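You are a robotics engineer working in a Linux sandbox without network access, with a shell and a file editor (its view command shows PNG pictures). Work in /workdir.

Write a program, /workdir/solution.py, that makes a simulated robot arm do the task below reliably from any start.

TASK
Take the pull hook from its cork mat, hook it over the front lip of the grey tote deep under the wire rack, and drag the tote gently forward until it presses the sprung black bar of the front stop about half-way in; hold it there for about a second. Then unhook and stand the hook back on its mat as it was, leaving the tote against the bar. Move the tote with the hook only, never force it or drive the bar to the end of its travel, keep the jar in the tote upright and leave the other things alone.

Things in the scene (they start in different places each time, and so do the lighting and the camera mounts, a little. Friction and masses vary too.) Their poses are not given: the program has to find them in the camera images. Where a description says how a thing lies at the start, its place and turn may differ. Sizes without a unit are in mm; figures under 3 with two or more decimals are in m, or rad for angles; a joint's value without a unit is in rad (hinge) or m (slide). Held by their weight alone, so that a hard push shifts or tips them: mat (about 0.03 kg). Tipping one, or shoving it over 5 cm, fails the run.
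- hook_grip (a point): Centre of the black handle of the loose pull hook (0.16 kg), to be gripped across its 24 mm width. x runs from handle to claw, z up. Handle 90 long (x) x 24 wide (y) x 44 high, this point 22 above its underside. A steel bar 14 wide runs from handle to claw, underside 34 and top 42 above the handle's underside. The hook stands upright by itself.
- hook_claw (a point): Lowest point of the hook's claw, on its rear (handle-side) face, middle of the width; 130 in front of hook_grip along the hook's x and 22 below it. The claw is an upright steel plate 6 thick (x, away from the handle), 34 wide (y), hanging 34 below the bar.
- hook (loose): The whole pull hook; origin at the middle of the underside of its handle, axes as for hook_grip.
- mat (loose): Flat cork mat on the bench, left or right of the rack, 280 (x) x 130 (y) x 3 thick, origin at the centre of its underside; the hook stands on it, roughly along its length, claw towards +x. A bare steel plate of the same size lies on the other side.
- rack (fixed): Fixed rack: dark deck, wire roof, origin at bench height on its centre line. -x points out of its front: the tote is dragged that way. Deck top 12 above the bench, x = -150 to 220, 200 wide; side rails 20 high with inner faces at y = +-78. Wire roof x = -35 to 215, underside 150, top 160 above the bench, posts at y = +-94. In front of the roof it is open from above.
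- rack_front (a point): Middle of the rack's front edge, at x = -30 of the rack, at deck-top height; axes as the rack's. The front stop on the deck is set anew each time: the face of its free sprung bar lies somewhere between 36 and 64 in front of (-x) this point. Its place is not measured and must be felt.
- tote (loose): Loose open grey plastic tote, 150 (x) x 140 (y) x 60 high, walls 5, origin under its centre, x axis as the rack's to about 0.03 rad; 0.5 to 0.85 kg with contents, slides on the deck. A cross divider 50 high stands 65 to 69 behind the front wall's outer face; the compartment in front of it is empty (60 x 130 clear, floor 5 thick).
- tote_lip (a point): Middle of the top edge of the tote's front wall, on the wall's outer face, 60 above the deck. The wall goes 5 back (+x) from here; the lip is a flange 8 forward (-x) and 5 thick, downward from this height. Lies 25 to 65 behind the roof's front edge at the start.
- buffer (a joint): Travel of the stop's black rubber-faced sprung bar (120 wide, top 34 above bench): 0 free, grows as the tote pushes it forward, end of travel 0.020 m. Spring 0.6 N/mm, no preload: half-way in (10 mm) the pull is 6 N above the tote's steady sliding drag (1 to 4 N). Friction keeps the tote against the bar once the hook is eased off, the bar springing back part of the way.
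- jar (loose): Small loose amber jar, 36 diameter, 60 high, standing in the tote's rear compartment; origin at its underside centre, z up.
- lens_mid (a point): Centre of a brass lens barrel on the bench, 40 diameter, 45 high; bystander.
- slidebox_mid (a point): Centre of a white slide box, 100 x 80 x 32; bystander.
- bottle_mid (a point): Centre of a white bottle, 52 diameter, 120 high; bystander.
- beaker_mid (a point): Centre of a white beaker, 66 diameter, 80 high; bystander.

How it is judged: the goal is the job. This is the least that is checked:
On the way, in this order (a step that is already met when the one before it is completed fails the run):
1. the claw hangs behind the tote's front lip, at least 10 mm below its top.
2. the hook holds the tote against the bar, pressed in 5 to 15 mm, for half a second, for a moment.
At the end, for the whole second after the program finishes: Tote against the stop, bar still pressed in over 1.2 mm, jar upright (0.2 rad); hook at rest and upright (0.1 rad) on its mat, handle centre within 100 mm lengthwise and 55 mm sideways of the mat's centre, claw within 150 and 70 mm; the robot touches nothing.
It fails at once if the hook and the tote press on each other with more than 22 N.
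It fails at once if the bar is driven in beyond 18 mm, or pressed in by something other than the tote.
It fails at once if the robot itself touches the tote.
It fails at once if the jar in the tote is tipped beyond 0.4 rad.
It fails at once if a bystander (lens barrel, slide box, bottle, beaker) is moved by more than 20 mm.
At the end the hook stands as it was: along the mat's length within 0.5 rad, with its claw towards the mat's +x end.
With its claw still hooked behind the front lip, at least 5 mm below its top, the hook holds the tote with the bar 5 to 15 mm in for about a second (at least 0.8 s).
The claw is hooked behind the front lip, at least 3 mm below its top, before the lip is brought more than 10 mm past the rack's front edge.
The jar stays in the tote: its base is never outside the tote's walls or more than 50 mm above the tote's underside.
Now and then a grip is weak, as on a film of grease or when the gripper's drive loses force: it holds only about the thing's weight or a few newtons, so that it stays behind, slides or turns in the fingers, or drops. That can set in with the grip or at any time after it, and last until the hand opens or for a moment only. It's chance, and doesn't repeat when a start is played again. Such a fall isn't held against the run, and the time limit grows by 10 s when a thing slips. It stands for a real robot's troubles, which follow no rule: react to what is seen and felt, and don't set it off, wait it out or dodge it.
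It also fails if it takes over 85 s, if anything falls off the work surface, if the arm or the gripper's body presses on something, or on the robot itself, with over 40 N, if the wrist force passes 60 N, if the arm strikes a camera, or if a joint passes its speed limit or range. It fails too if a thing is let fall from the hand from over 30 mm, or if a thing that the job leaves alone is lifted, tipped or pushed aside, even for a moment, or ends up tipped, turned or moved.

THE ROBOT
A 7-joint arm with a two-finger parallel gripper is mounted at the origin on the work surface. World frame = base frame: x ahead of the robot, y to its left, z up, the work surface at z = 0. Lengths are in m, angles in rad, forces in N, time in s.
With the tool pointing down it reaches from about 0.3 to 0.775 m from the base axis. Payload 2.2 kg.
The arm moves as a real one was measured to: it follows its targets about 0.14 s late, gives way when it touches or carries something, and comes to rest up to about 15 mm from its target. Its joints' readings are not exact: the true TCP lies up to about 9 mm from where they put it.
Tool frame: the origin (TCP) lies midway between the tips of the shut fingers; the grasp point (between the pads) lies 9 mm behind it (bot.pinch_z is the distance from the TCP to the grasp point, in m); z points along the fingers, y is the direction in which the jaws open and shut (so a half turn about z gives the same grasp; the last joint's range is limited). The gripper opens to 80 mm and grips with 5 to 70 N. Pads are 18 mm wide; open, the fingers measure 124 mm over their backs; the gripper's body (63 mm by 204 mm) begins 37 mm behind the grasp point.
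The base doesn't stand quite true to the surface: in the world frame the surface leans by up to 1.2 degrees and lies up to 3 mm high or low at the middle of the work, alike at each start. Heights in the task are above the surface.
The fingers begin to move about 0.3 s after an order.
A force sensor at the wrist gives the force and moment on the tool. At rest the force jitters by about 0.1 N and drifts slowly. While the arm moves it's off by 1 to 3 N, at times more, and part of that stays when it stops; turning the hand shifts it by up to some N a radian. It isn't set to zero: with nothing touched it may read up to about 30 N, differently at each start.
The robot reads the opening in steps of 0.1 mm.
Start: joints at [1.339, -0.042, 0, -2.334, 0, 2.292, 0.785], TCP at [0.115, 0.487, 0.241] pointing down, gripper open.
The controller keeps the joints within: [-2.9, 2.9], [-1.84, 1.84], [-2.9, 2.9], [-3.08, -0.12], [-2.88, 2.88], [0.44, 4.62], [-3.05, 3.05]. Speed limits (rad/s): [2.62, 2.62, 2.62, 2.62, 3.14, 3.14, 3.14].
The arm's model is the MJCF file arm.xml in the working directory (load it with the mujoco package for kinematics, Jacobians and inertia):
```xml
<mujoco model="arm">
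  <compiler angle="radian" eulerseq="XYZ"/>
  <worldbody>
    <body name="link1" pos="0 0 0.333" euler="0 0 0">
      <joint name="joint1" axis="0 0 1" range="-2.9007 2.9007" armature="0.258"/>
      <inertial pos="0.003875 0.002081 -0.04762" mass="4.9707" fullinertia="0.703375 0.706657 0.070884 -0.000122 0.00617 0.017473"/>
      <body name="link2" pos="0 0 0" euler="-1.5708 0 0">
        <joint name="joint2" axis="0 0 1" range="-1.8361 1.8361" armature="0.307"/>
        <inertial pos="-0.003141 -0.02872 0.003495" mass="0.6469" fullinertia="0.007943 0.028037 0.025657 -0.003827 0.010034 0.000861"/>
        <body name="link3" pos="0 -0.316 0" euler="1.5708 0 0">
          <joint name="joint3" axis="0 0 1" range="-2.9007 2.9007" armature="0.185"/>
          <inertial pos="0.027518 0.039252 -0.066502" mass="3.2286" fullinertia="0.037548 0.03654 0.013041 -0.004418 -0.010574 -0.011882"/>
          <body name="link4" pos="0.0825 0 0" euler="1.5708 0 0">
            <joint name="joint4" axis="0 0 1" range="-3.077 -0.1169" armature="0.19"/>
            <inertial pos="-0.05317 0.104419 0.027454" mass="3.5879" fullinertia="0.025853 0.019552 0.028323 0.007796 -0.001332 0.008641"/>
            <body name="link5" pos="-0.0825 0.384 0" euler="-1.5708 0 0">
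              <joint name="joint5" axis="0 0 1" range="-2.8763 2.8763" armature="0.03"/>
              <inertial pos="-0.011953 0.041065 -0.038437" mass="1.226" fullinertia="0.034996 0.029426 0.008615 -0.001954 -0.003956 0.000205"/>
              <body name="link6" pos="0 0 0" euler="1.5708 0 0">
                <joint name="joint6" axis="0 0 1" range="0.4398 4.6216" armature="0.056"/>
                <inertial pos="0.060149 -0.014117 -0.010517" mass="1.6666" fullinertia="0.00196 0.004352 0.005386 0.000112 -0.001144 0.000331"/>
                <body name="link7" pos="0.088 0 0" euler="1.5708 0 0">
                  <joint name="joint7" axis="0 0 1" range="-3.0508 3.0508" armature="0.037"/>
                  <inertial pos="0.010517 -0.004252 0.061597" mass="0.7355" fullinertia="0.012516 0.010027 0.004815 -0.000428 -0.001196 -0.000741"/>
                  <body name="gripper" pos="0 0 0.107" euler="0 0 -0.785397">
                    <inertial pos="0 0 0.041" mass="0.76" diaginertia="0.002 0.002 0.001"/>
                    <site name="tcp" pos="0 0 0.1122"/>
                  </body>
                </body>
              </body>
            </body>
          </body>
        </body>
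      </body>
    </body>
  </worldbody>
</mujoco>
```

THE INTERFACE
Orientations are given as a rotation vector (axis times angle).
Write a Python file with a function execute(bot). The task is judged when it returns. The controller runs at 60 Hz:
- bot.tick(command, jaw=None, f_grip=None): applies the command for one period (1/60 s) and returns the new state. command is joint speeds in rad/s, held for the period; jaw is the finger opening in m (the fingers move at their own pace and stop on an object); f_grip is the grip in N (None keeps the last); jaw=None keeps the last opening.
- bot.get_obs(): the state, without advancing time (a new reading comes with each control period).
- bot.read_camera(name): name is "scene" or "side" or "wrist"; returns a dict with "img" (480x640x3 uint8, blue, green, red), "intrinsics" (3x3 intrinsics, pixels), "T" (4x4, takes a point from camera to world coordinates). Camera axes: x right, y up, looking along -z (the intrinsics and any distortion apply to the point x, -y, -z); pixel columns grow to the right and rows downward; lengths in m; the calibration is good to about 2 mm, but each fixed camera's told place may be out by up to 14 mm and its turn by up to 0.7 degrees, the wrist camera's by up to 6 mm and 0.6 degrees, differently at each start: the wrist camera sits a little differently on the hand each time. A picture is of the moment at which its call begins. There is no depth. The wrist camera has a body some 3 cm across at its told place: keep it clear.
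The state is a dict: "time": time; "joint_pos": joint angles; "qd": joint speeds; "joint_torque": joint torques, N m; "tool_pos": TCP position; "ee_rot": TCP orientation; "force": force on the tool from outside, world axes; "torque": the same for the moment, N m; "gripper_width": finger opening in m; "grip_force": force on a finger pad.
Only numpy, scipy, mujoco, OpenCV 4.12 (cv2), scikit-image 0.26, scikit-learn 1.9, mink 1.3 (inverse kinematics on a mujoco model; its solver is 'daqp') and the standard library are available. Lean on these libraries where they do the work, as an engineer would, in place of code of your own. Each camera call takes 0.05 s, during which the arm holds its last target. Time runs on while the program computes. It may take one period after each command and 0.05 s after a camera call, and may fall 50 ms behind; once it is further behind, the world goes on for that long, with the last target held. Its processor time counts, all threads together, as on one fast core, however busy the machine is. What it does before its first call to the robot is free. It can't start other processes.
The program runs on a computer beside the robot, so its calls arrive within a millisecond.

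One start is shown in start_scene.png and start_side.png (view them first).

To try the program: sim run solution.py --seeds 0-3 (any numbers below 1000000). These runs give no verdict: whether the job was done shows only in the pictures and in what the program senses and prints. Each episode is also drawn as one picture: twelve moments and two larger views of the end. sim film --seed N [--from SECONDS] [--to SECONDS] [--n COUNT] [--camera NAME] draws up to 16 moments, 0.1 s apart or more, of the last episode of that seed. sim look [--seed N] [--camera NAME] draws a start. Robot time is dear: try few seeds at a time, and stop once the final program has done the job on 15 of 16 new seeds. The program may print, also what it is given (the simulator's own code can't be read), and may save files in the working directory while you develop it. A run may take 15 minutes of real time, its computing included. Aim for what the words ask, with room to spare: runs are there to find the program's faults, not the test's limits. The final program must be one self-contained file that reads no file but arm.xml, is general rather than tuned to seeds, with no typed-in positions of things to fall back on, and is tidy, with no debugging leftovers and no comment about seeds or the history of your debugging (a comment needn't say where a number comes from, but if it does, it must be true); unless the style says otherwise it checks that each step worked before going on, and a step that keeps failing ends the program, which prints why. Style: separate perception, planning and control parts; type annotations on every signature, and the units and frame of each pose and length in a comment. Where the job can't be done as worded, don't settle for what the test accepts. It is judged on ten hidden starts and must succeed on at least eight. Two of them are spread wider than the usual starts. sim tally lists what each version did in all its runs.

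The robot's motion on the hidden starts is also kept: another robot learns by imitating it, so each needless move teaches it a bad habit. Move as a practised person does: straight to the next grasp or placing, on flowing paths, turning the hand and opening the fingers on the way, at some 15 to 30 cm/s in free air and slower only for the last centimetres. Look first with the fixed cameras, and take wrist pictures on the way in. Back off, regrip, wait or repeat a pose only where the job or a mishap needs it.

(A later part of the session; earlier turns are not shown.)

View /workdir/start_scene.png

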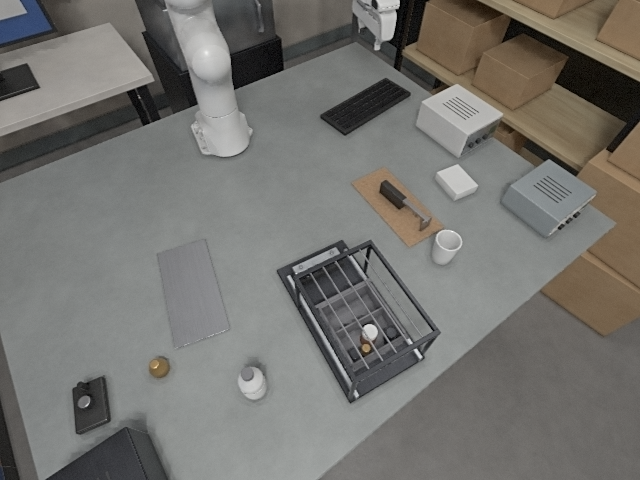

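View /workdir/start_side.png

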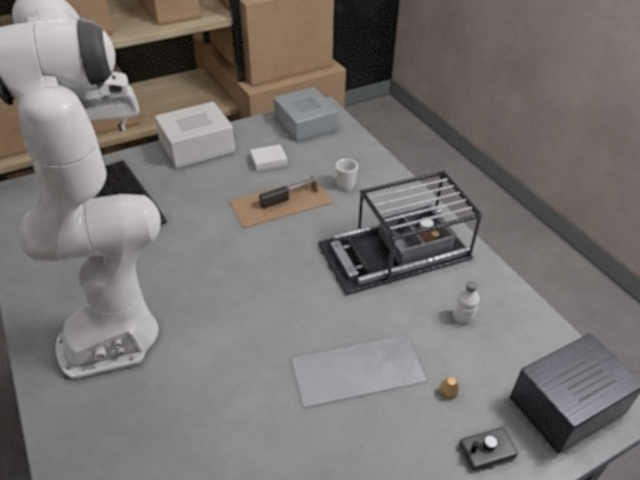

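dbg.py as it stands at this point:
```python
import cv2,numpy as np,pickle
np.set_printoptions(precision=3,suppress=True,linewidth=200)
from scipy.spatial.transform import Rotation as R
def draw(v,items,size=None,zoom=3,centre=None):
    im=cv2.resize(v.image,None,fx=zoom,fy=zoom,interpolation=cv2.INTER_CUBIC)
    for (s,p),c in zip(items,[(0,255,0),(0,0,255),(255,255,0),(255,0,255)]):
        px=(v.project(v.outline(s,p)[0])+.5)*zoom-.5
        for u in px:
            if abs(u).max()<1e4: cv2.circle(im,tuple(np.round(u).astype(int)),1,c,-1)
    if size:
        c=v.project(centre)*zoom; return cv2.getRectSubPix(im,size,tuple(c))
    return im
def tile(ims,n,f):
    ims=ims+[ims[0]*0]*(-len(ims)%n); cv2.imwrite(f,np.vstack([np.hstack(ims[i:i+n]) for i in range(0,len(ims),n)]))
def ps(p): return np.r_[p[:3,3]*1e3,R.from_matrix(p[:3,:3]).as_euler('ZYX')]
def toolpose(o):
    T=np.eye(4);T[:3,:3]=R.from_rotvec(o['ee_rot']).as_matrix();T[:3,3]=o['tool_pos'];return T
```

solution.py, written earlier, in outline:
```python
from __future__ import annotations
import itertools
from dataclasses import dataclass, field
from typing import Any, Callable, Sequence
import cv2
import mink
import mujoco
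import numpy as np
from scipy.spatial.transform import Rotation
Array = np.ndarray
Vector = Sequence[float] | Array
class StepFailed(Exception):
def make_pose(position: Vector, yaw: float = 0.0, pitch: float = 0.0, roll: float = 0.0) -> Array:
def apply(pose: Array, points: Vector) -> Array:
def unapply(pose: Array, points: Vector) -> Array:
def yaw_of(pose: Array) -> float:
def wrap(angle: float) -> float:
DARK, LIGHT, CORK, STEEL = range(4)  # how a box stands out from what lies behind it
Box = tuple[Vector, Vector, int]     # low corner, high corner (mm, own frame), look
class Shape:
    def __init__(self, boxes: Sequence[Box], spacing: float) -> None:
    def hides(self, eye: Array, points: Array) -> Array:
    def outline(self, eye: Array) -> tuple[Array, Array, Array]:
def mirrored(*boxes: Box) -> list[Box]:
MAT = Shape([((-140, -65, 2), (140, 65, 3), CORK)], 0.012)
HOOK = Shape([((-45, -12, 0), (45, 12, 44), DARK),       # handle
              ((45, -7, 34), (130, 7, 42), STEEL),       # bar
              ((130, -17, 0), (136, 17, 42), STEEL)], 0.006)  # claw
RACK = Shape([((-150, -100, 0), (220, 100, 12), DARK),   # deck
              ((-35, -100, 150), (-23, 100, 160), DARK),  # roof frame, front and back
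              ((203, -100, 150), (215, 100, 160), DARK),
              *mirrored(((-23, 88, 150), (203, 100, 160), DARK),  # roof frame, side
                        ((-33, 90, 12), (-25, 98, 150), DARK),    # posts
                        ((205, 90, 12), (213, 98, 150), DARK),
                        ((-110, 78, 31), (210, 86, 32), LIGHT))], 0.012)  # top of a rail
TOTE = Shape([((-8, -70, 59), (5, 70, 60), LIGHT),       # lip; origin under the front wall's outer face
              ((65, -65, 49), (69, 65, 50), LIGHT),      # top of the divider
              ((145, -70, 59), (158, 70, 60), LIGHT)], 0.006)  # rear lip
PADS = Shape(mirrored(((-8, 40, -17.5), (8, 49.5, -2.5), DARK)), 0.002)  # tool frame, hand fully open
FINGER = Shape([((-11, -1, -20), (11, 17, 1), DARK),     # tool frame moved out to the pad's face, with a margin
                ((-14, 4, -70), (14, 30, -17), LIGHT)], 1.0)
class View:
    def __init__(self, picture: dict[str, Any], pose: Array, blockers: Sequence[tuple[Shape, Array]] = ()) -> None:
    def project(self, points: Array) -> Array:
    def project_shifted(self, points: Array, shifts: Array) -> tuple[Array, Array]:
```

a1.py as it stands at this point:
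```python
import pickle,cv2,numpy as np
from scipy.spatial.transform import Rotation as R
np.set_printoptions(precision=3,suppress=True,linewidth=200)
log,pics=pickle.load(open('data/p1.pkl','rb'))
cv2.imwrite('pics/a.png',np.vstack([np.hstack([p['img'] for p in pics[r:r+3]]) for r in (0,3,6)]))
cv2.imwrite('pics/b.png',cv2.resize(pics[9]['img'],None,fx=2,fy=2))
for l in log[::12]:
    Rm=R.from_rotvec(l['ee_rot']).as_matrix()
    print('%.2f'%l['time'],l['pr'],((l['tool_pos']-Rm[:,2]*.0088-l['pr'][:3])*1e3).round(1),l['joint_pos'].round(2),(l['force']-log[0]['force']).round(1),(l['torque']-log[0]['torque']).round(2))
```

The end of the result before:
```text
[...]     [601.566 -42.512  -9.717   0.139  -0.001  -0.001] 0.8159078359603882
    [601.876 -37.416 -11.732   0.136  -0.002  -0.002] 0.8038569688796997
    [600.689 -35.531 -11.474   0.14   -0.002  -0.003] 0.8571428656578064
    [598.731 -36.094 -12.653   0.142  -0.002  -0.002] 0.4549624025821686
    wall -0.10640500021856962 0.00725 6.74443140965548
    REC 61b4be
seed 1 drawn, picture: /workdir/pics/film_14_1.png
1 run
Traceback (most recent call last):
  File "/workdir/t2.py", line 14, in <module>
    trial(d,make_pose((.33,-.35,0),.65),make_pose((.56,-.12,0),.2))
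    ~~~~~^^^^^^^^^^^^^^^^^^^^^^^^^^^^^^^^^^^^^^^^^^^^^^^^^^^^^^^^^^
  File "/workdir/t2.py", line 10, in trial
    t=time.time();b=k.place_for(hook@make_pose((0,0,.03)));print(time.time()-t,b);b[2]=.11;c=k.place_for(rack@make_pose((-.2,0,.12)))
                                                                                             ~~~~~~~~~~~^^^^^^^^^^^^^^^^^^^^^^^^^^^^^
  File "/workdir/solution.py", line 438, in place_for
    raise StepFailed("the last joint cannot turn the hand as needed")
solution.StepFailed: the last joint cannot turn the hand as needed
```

```bash
cd /workdir; cat > show.py <<'E'
from dbg import *;import sys
from solution import make_pose
log,pics=pickle.load(open(f'data/run{sys.argv[1]}.pkl','rb'))
t0,t1,st=float(sys.argv[2]),float(sys.argv[3]),int(sys.argv[4])
f0=log[0]['force']
for l in log[::st]:
    if t0<=l['time']<=t1:
        T=toolpose(l);h=T[:3,3]-T[:3,2]*.0088
        print('%.2f'%l['time'],l['place'][:4],'e',((h-l['place'][:3])*1e3).round(1),'F',(l['force']-f0).round(1),(l['torque']-log[0]['torque']).round(2),'w %.1f %.0f'%(l['gripper_width']*1e3,l['grip_force']),[n for n in l['fn'] if n not in('step','run','picture','look')][0])
P=[p for p in pics if t0<=p['obs']['time']<=t1 and p['name']=='wrist']
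P=[P[i] for i in np.unique(np.linspace(0,len(P)-1,20).astype(int))]
tile([cv2.putText(cv2.resize(p['img'],(480,360),interpolation=cv2.INTER_AREA),'%.2f'%p['obs']['time'],(5,20),0,.7,(0,255,0),2) for p in P],4,'pics/a.png')
E
python show.py 1 0 30 8
```

View /workdir/pics/a.png

View /workdir/pics/film_14_1.png

```text
0.02 [ 0.115  0.486  0.25  -1.803] e [ 0. -0.  0.] F [0. 0. 0.] [0. 0. 0.] w 80.5 0 __init__
0.62 [ 0.116  0.485  0.249 -1.796] e [-0.6  0.  -0.6] F [-0.9  1.1  0.2] [ 0.04  0.09 -0.01] w 80.0 0 do
0.76 [ 0.122  0.479  0.247 -1.76 ] e [ 0.7  0.3 -1.9] F [-0.3  1.7 -0.9] [ 0.09  0.03 -0.01] w 80.0 0 do
0.89 [ 0.135  0.466  0.242 -1.682] e [ 0.3 -0.  -1.8] F [-0.8  0.8  0.4] [ 0.06  0.07 -0.01] w 80.0 0 do
1.02 [ 0.156  0.446  0.234 -1.558] e [ 0.3 -0.4 -1.6] F [-1.2  0.8  0.3] [0.05 0.05 0.01] w 80.0 0 do
1.16 [ 0.184  0.418  0.224 -1.392] e [ 1.  -0.6 -1.5] F [-1.5  0.1 -1.5] [ 0.03 -0.    0.03] w 80.0 0 do
1.29 [ 0.217  0.386  0.211 -1.194] e [ 0.8 -0.6 -1.3] F [-0.3  0.6  1.7] [ 0.01 -0.02  0.06] w 80.0 0 do
1.43 [ 0.253  0.35   0.197 -0.977] e [ 0.3 -1.8 -1.2] F [ 3.3  2.2 -0.4] [ 0.02 -0.14  0.1 ] w 80.0 0 do
1.56 [ 0.29   0.314  0.184 -0.759] e [-0.7 -2.8 -1.7] F [-0.2  1.   0. ] [-0.03 -0.14  0.12] w 80.0 0 do
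1.69 [ 0.324  0.28   0.171 -0.555] e [-0.6 -2.  -0.6] F [-1.  -0.6 -1.8] [-0.2   0.03  0.16] w 80.0 0 do
1.82 [ 0.353  0.251  0.16  -0.381] e [2.3 0.1 3.2] F [1.6 1.9 2.2] [-0.08 -0.18  0.18] w 80.0 0 do
2.01 [ 0.382  0.223  0.148 -0.209] e [ 2.4 -0.5  1.8] F [-0.2  0.7 -0.7] [-0.06 -0.06  0.18] w 80.0 0 do
2.14 [ 0.394  0.212  0.141 -0.141] e [ 1.1 -0.9  1.3] F [ 0.6  1.5 -0.2] [-0.12 -0.17  0.2 ] w 80.0 0 do
2.27 [ 0.398  0.211  0.133 -0.12 ] e [-0.7  1.   1. ] F [1.  1.3 0.8] [-0.03 -0.15  0.19] w 80.0 0 do
2.46 [ 0.4    0.217  0.116 -0.133] e [-1.7  1.9  0.5] F [-0.1  1.1  0.2] [-0.01 -0.13  0.15] w 80.0 0 do
2.64 [ 0.402  0.225  0.093 -0.15 ] e [-1.   1.5  0.2] F [0.7 1.6 0.6] [ 0.02 -0.16  0.18] w 80.0 0 do
2.77 [ 0.404  0.228  0.074 -0.159] e [-0.8  1.6 -0.2] F [-0.4  1.3  0.7] [-0.01 -0.1   0.2 ] w 80.0 0 do
2.91 [ 0.405  0.23   0.056 -0.164] e [-0.5  2.3  0. ] F [-0.1  1.4 -0.4] [ 0.05 -0.15  0.18] w 80.0 0 do
3.04 [ 0.405  0.23   0.044 -0.165] e [0.8 0.8 0.4] F [ 0.3  0.6 -0.6] [-0.04 -0.16  0.18] w 80.0 0 do
3.17 [ 0.405  0.23   0.036 -0.165] e [1.  0.7 0.7] F [ 0.2  1.3 -0.3] [ 0.01 -0.11  0.19] w 80.0 0 do
3.31 [ 0.405  0.23   0.033 -0.165] e [0.6 0.5 0.4] F [-0.1  1.6 -0.3] [-0.01 -0.1   0.19] w 80.0 0 do
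3.44 [ 0.405  0.23   0.033 -0.165] e [0.3 0.3 0.2] F [0.1 1.5 0.4] [ 0.01 -0.13  0.18] w 80.0 0 wait
3.58 [ 0.405  0.23   0.033 -0.165] e [0.3 0.3 0.1] F [0.2 1.4 0.1] [ 0.   -0.14  0.19] w 72.2 0 wait
3.71 [ 0.405  0.23   0.033 -0.165] e [0.3 0.3 0.1] F [ 0.2  1.5 -0.1] [-0.   -0.14  0.18] w 59.4 0 wait
3.84 [ 0.405  0.23   0.033 -0.165] e [0.3 0.3 0.1] F [ 0.1  1.5 -0. ] [-0.01 -0.13  0.18] w 46.0 0 wait
3.98 [ 0.405  0.23   0.033 -0.165] e [0.3 0.3 0.2] F [ 0.   1.6 -0. ] [-0.01 -0.14  0.18] w 32.6 0 wait
4.11 [ 0.405  0.23   0.033 -0.165] e [0.3 0.3 0.1] F [ 0.6  1.7 -0.1] [-0.01 -0.2   0.21] w 23.6 65 wait
4.29 [ 0.405  0.23   0.037 -0.165] e [ 0.9  0.6 -2.4] F [ 0.   1.5 -2.8] [-0.01 -0.1   0.18] w 23.6 65 do
4.42 [ 0.405  0.23   0.051 -0.165] e [ 2.   1.2 -2.4] F [ 0.3  0.5 -1.9] [ 0.   -0.13  0.19] w 23.6 65 do
4.56 [ 0.404  0.229  0.073 -0.163] e [ 1.3  1.2 -0.4] F [ 1.4  2.1 -0.5] [ 0.12 -0.2   0.18] w 23.6 65 do
4.74 [ 0.396  0.21   0.103 -0.145] e [-2.6 -0.2 -2.2] F [ 0.7  2.5 -1.3] [0.08 0.03 0.17] w 23.6 65 do
4.88 [ 0.385  0.18   0.115 -0.116] e [-1.8 -1.8 -2.8] F [ 1.2  2.2 -0.1] [ 0.1  -0.19  0.18] w 23.6 65 do
5.01 [ 0.374  0.139  0.118 -0.075] e [-1.6 -0.7 -2.2] F [-0.9  2.  -0.5] [ 0.11 -0.08  0.18] w 23.6 65 do
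5.19 [ 0.364  0.074  0.118 -0.009] e [ 0.2 -1.7 -0.3] F [ 0.2  1.2 -0.3] [ 0.04 -0.13  0.15] w 23.6 65 do
5.33 [0.365 0.027 0.118 0.039] e [ 0.  -1.4  1.1] F [ 0.   0.6 -0.9] [-0.03 -0.36  0.19] w 23.6 65 do
5.51 [ 0.373 -0.025  0.118  0.093] e [-0.2 -2.   2.1] F [ 0.5  0.  -0.7] [-0.16 -0.18  0.22] w 23.6 65 do
5.64 [ 0.379 -0.048  0.118  0.118] e [-0.3 -0.4  0.4] F [ 1.   0.8 -2. ] [-0.1  -0.17  0.2 ] w 23.6 65 do
5.83 [ 0.383 -0.06   0.118  0.132] e [-0.8 -2.2 -0.2] F [ 0.1 -0.5 -1.6] [-0.19 -0.13  0.18] w 23.6 65 do
6.01 [ 0.384 -0.061  0.118  0.133] e [-1.1  1.1  0. ] F [-0.3  1.6 -1.3] [ 0.02 -0.14  0.2 ] w 23.6 65 do
6.14 [ 0.393 -0.061  0.114  0.135] e [-1.2  1.6  3.6] F [-1.1  1.9 -0.2] [-0.01  0.01  0.2 ] w 23.6 65 do
6.28 [ 0.413 -0.061  0.109  0.139] e [2.1 1.9 2.2] F [ 0.3  1.5 -1.1] [-0.   -0.19  0.2 ] w 23.6 65 do
6.41 [ 0.435 -0.059  0.106  0.14 ] e [ 1.5  1.  -0.7] F [ 0.5  1.8 -1.8] [-0.03 -0.16  0.2 ] w 23.6 65 do
6.54 [ 0.456 -0.056  0.106  0.14 ] e [-0.4  1.6  1.1] F [-0.5  2.1 -1.3] [ 0.01 -0.09  0.2 ] w 23.6 65 do
6.72 [ 0.485 -0.052  0.106  0.14 ] e [-0.3  2.1 -0.8] F [-0.2  0.7 -1.8] [ 0.04 -0.11  0.2 ] w 23.6 65 do
6.86 [ 0.5   -0.049  0.106  0.14 ] e [-0.3  1.2 -1.2] F [ 0.9  2.  -1.8] [-0.   -0.21  0.2 ] w 23.6 65 do
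6.99 [ 0.508 -0.048  0.106  0.14 ] e [-0.8  1.3 -0.7] F [ 0.7  1.5 -1.4] [ 0.02 -0.23  0.2 ] w 23.6 65 do
7.17 [ 0.51  -0.048  0.102  0.14 ] e [-1.7 -0.  -0.2] F [ 0.3  1.3 -0.2] [-0.04 -0.24  0.2 ] w 23.6 65 do
7.31 [ 0.51  -0.048  0.094  0.14 ] e [-0.9 -0.3 -1.1] F [-0.5  0.9 -1.2] [ 0.   -0.16  0.2 ] w 23.6 65 do
7.44 [ 0.51  -0.048  0.084  0.14 ] e [-0.1 -0.3 -0.7] F [-0.3  1.7 -1.2] [-0.   -0.13  0.2 ] w 23.6 65 do
7.62 [ 0.51  -0.048  0.073  0.14 ] e [ 0.6 -0.3 -0.2] F [-0.4  1.3 -1.7] [ 0.   -0.09  0.21] w 23.6 65 do
7.76 [ 0.51  -0.048  0.07   0.14 ] e [ 0.9 -0.3  0. ] F [-0.7  1.1  0.5] [-0.   -0.12  0.21] w 23.6 65 do
7.89 [ 0.509 -0.048  0.069  0.14 ] e [ 1.3 -0.3  0.3] F [0.  1.1 0.4] [-0.01 -0.25  0.19] w 23.6 65 do
8.03 [ 0.505 -0.049  0.069  0.14 ] e [ 2.4 -0.1  0.2] F [1.4 2.2 0.8] [ 0.06 -0.57  0.21] w 23.6 65 do
8.16 [ 0.5   -0.049  0.069  0.14 ] e [2.  0.  0.2] F [1.9 1.6 0.5] [ 0.06 -0.57  0.2 ] w 23.6 65 do
8.29 [ 0.495 -0.05   0.069  0.14 ] e [ 1.6 -0.1  0.2] F [0.7 1.7 1.1] [ 0.07 -0.57  0.22] w 23.6 65 do
8.47 [ 0.488 -0.051  0.069  0.14 ] e [ 1.1 -0.2  0.1] F [1.4 1.6 0.2] [ 0.06 -0.61  0.21] w 23.6 65 do
8.61 [ 0.483 -0.052  0.069  0.14 ] e [ 1.  -0.2  0.2] F [1.3 2.1 0.4] [ 0.07 -0.63  0.21] w 23.6 65 do
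8.74 [ 0.477 -0.053  0.069  0.14 ] e [ 1.2 -0.2  0.2] F [ 3.8  2.2 -0.5] [ 0.23 -1.06  0.25] w 23.6 65 do
8.88 [ 0.472 -0.053  0.069  0.14 ] e [2.5 0.2 0.1] F [5.  2.1 0.1] [ 0.21 -1.32  0.19] w 23.6 65 do
9.06 [ 0.465 -0.054  0.069  0.14 ] e [ 1.7 -0.3  0.2] F [ 5.3  1.9 -0.4] [ 0.2  -1.28  0.2 ] w 23.6 65 do
9.19 [ 0.46  -0.055  0.069  0.14 ] e [ 1.6 -0.1  0.3] F [5.4 2.  0.4] [ 0.17 -1.32  0.17] w 23.6 65 do
9.32 [ 0.454 -0.056  0.069  0.14 ] e [ 1.6 -0.2  0.2] F [5.1 2.3 0.4] [ 0.18 -1.4   0.19] w 23.6 65 do
9.46 [ 0.449 -0.057  0.069  0.14 ] e [ 1.2 -0.2  0.3] F [ 5.2  2.4 -0.1] [ 0.17 -1.41  0.17] w 23.6 65 do
9.64 [ 0.442 -0.058  0.069  0.14 ] e [ 0.8 -0.2  0.3] F [5.1 1.9 0.4] [ 0.17 -1.43  0.18] w 23.6 65 do
9.78 [ 0.436 -0.058  0.069  0.14 ] e [ 1.  -0.1  0.3] F [5.2 1.9 1. ] [ 0.17 -1.48  0.17] w 23.6 65 do
9.91 [ 0.431 -0.059  0.069  0.14 ] e [ 0.9 -0.1  0.3] F [5.4 2.2 0.7] [ 0.18 -1.52  0.17] w 23.6 65 do
10.09 [ 0.426 -0.06   0.069  0.14 ] e [0.8 0.1 0.4] F [6.3 2.  0.8] [ 0.13 -1.53  0.16] w 23.6 65 do
10.22 [ 0.423 -0.06   0.069  0.14 ] e [0.8 0.2 0.3] F [5.9 1.9 1. ] [ 0.17 -1.55  0.17] w 23.6 65 do
10.36 [ 0.421 -0.061  0.069  0.14 ] e [0.5 0.2 0.4] F [6.  2.  1.2] [ 0.16 -1.55  0.17] w 23.6 65 do
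10.49 [ 0.418 -0.061  0.069  0.14 ] e [0.5 0.2 0.3] F [6.2 2.1 1.1] [ 0.17 -1.58  0.17] w 23.6 65 do
10.68 [ 0.414 -0.062  0.069  0.14 ] e [0.4 0.2 0.3] F [5.6 2.  1.2] [ 0.18 -1.61  0.19] w 23.6 65 do
10.81 [ 0.412 -0.062  0.069  0.14 ] e [0.4 0.2 0.3] F [5.8 2.4 1.3] [ 0.18 -1.63  0.18] w 23.6 65 do
10.94 [ 0.409 -0.062  0.069  0.14 ] e [0.5 0.2 0.3] F [6.1 2.6 1.7] [ 0.19 -1.67  0.18] w 23.6 65 do
11.07 [ 0.407 -0.063  0.069  0.14 ] e [0.4 0.2 0.3] F [5.8 2.4 1.9] [ 0.19 -1.67  0.18] w 23.6 65 do
11.26 [ 0.403 -0.063  0.069  0.14 ] e [0.2 0.1 0.3] F [6.1 2.3 1.7] [ 0.2  -1.68  0.19] w 23.6 65 do
11.39 [ 0.4   -0.064  0.069  0.14 ] e [0.3 0.1 0.3] F [6.5 2.2 1.5] [ 0.19 -1.71  0.18] w 23.6 65 do
11.53 [ 0.398 -0.064  0.069  0.14 ] e [0.4 0.1 0.2] F [6.4 1.9 1.6] [ 0.2  -1.74  0.19] w 23.6 65 do
11.66 [ 0.395 -0.064  0.069  0.14 ] e [0.3 0.1 0.3] F [6.1 1.9 1.9] [ 0.2  -1.76  0.19] w 23.6 65 do
11.84 [ 0.391 -0.065  0.069  0.14 ] e [0.2 0.1 0.3] F [6.1 1.9 2.4] [ 0.2  -1.77  0.2 ] w 23.6 65 do
11.97 [ 0.389 -0.065  0.069  0.14 ] e [0.3 0.1 0.2] F [6.6 1.7 2.3] [ 0.21 -1.8   0.19] w 23.6 65 do
12.11 [ 0.386 -0.066  0.069  0.14 ] e [0.3 0.1 0.2] F [6.5 2.3 1.9] [ 0.22 -1.82  0.19] w 23.6 65 do
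12.29 [ 0.382 -0.066  0.069  0.14 ] e [0.3 0.1 0.2] F [6.8 2.3 2.5] [ 0.21 -1.85  0.18] w 23.6 65 do
12.43 [ 0.38  -0.066  0.069  0.14 ] e [0.2 0.1 0.2] F [6.5 2.1 2.7] [ 0.22 -1.88  0.19] w 23.6 65 do
12.56 [ 0.377 -0.067  0.069  0.14 ] e [0.6 0.1 0.3] F [7.7 2.4 2.4] [ 0.24 -2.03  0.2 ] w 23.6 65 do
12.69 [ 0.374 -0.067  0.069  0.14 ] e [1.  0.2 0.3] F [8.2 2.7 2.4] [ 0.26 -2.19  0.18] w 23.6 65 do
12.88 [ 0.371 -0.068  0.069  0.14 ] e [1.4 0.2 0.3] F [9.8 2.8 1.5] [ 0.29 -2.39  0.19] w 23.6 65 do
13.01 [ 0.369 -0.068  0.069  0.14 ] e [1.2 0.2 0.4] F [9.3 2.3 1.5] [ 0.29 -2.36  0.2 ] w 23.6 65 do
13.14 [ 0.369 -0.068  0.069  0.14 ] e [1.3 0.3 0.4] F [9.7 1.9 1.6] [ 0.15 -2.36  0.14] w 23.6 65 do
13.28 [ 0.369 -0.068  0.069  0.14 ] e [1.3 0.3 0.4] F [9.5 1.9 1.4] [ 0.16 -2.36  0.13] w 23.6 65 do
13.41 [ 0.369 -0.068  0.069  0.14 ] e [1.3 0.3 0.4] F [9.6 1.8 1.3] [ 0.15 -2.37  0.13] w 23.6 65 wait
13.54 [ 0.369 -0.068  0.069  0.14 ] e [1.3 0.3 0.4] F [10.   2.   1.4] [ 0.16 -2.44  0.13] w 23.6 65 wait
13.68 [ 0.369 -0.068  0.069  0.14 ] e [1.3 0.3 0.4] F [10.3  2.   1.5] [ 0.18 -2.52  0.14] w 23.6 65 wait
13.81 [ 0.369 -0.068  0.069  0.14 ] e [1.2 0.3 0.4] F [10.6  2.1  1.3] [ 0.2  -2.57  0.14] w 23.6 65 wait
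14.09 [ 0.369 -0.068  0.069  0.14 ] e [1.1 0.3 0.3] F [10.6  2.3  1.6] [ 0.22 -2.62  0.15] w 23.6 65 wait
14.22 [ 0.369 -0.068  0.069  0.14 ] e [1.1 0.3 0.3] F [10.6  2.3  1.7] [ 0.22 -2.6   0.15] w 23.6 65 wait
14.36 [ 0.369 -0.068  0.069  0.14 ] e [0.9 0.2 0.2] F [10.6  2.5  1.8] [ 0.25 -2.68  0.16] w 23.6 65 wait
14.49 [ 0.369 -0.068  0.069  0.14 ] e [0.9 0.2 0.2] F [10.7  2.5  1.9] [ 0.25 -2.68  0.16] w 23.6 65 wait
14.62 [ 0.369 -0.068  0.069  0.14 ] e [0.6 0.2 0.2] F [10.6  2.6  2. ] [ 0.26 -2.67  0.17] w 23.6 65 do
14.76 [ 0.37  -0.068  0.069  0.14 ] e [-0.6 -0.   0.3] F [9.5 2.9 2.1] [ 0.28 -2.46  0.19] w 23.6 65 do
14.89 [ 0.373 -0.067  0.069  0.14 ] e [-3.2 -0.4  0.4] F [4.6 2.5 3.3] [ 0.27 -1.59  0.26] w 23.6 65 do
15.07 [ 0.378 -0.067  0.069  0.14 ] e [-7.3 -0.9  0.2] F [-1.9  0.9  4.5] [ 0.03 -0.4   0.2 ] w 23.6 65 do
15.21 [ 0.381 -0.066  0.069  0.14 ] e [-7.  -0.8 -0.2] F [-3.1 -0.3  3.9] [-0.2  -0.2   0.09] w 23.6 65 do
15.34 [ 0.383 -0.066  0.069  0.14 ] e [-6.3 -0.5 -0.7] F [-3.1  0.4  4. ] [-0.06 -0.16  0.17] w 23.6 65 do
15.53 [ 0.384 -0.066  0.076  0.14 ] e [-3.9 -0.3 -4.6] F [ 0.4  1.8 -2.3] [ 0.   -0.27  0.2 ] w 23.6 65 do
15.66 [ 0.384 -0.066  0.089  0.14 ] e [-2.4 -0.7 -4.7] F [ 0.4  1.9 -1.9] [-0.03 -0.3   0.19] w 23.6 65 do
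15.79 [ 0.384 -0.065  0.102  0.14 ] e [-4.2 -0.6 -2.4] F [-0.1  1.  -1.2] [-0.07 -0.14  0.22] w 23.6 65 do
15.97 [ 0.383 -0.054  0.109  0.128] e [-5.4 -0.  -3.9] F [-0.   0.5 -1. ] [-0.03 -0.16  0.2 ] w 23.6 65 do
16.11 [ 0.382 -0.031  0.109  0.104] e [-1.8 -0.4 -3.2] F [-0.4 -1.1 -2.4] [-0.14 -0.3   0.19] w 23.6 65 do
16.24 [0.382 0.004 0.109 0.067] e [-1.2 -0.1 -1.3] F [-0.2  2.2 -2. ] [-0.09 -0.1   0.2 ] w 23.6 65 do
16.38 [0.383 0.049 0.109 0.021] e [-1.7  0.3  0.6] F [-0.3  1.  -0.9] [-0.05 -0.1   0.2 ] w 23.6 65 do
16.56 [ 0.388  0.115  0.109 -0.048] e [-1.1  1.   2.1] F [ 0.   1.5 -2.8] [ 0.06 -0.16  0.18] w 23.6 65 do
16.69 [ 0.393  0.16   0.109 -0.093] e [-0.9  0.5  1. ] F [ 1.3  1.7 -1.3] [ 0.09 -0.12  0.19] w 23.6 65 do
16.82 [ 0.399  0.196  0.107 -0.129] e [-2.4  0.3  0.3] F [ 0.2  3.4 -2.1] [ 0.15 -0.11  0.18] w 23.6 65 do
17.01 [ 0.404  0.224  0.095 -0.158] e [-1.5  1.4  0.2] F [1.8 3.4 0.2] [ 0.32 -0.33  0.15] w 23.6 65 do
17.14 [ 0.406  0.23   0.082 -0.164] e [-2.2 -1.3 -1. ] F [-0.4  1.5 -2. ] [-0.02 -0.06  0.18] w 23.6 65 do
17.27 [ 0.406  0.23   0.068 -0.165] e [-0.8 -1.9 -0.4] F [-0.   0.5 -1.8] [-0.03 -0.1   0.19] w 23.6 65 do
17.46 [ 0.406  0.23   0.05  -0.165] e [ 0.8 -0.9 -0.5] F [ 1.1  1.4 -0.8] [ 0.07 -0.26  0.17] w 23.6 65 do
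17.59 [ 0.406  0.23   0.042 -0.165] e [ 1.1 -0.7 -0.5] F [ 0.3  1.6 -2.1] [-0.   -0.13  0.18] w 23.6 65 do
17.73 [ 0.406  0.23   0.039 -0.165] e [ 1.1 -0.7  0.8] F [ 0.4  1.9 -1.6] [ 0.01 -0.14  0.18] w 23.6 65 do
17.91 [ 0.406  0.23   0.039 -0.165] e [ 0.7 -0.9  0.3] F [ 0.1  1.4 -1.5] [-0.02 -0.08  0.18] w 23.6 65 wait
18.04 [ 0.406  0.23   0.039 -0.165] e [ 0.7 -0.9  0.3] F [-0.1  1.4 -1.5] [-0.01 -0.09  0.19] w 23.6 65 wait
18.18 [ 0.406  0.23   0.039 -0.165] e [ 0.7 -0.9  0.3] F [ 0.1  1.3 -1.4] [-0.01 -0.1   0.18] w 23.6 65 wait
18.31 [ 0.406  0.23   0.039 -0.165] e [ 0.6 -0.7  0.3] F [0.4 1.3 0.3] [ 0.01 -0.15  0.18] w 31.4 0 wait
18.44 [ 0.406  0.23   0.039 -0.165] e [ 0.5 -0.6  0.3] F [0.2 1.4 0.5] [ 0.01 -0.14  0.18] w 44.2 0 wait
18.57 [ 0.406  0.23   0.04  -0.165] e [ 0.6 -0.4 -0.4] F [-0.3  1.1 -0.6] [-0.03 -0.09  0.18] w 57.1 0 do
18.71 [ 0.406  0.23   0.05  -0.165] e [ 3.6  1.4 -1.4] F [ 0.7  0.3 -1.4] [ 0.03 -0.21  0.18] w 59.9 0 do
18.84 [ 0.406  0.23   0.073 -0.165] e [2.9 1.3 0.5] F [0.  2.  0.1] [-0.   -0.15  0.19] w 60.0 0 do
18.98 [ 0.406  0.23   0.101 -0.165] e [0.6 0.3 1.6] F [-0.   2.3  0.9] [-0.01 -0.13  0.18] w 60.0 0 do
19.11 [ 0.406  0.23   0.121 -0.165] e [-1.1 -0.6  0. ] F [-0.4  0.9  0.3] [-0.03 -0.1   0.18] w 60.0 0 do
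19.24 [ 0.406  0.23   0.128 -0.165] e [-1.1 -0.6 -0.8] F [0.4 1.3 0.8] [-0.01 -0.13  0.19] w 60.0 0 do
```

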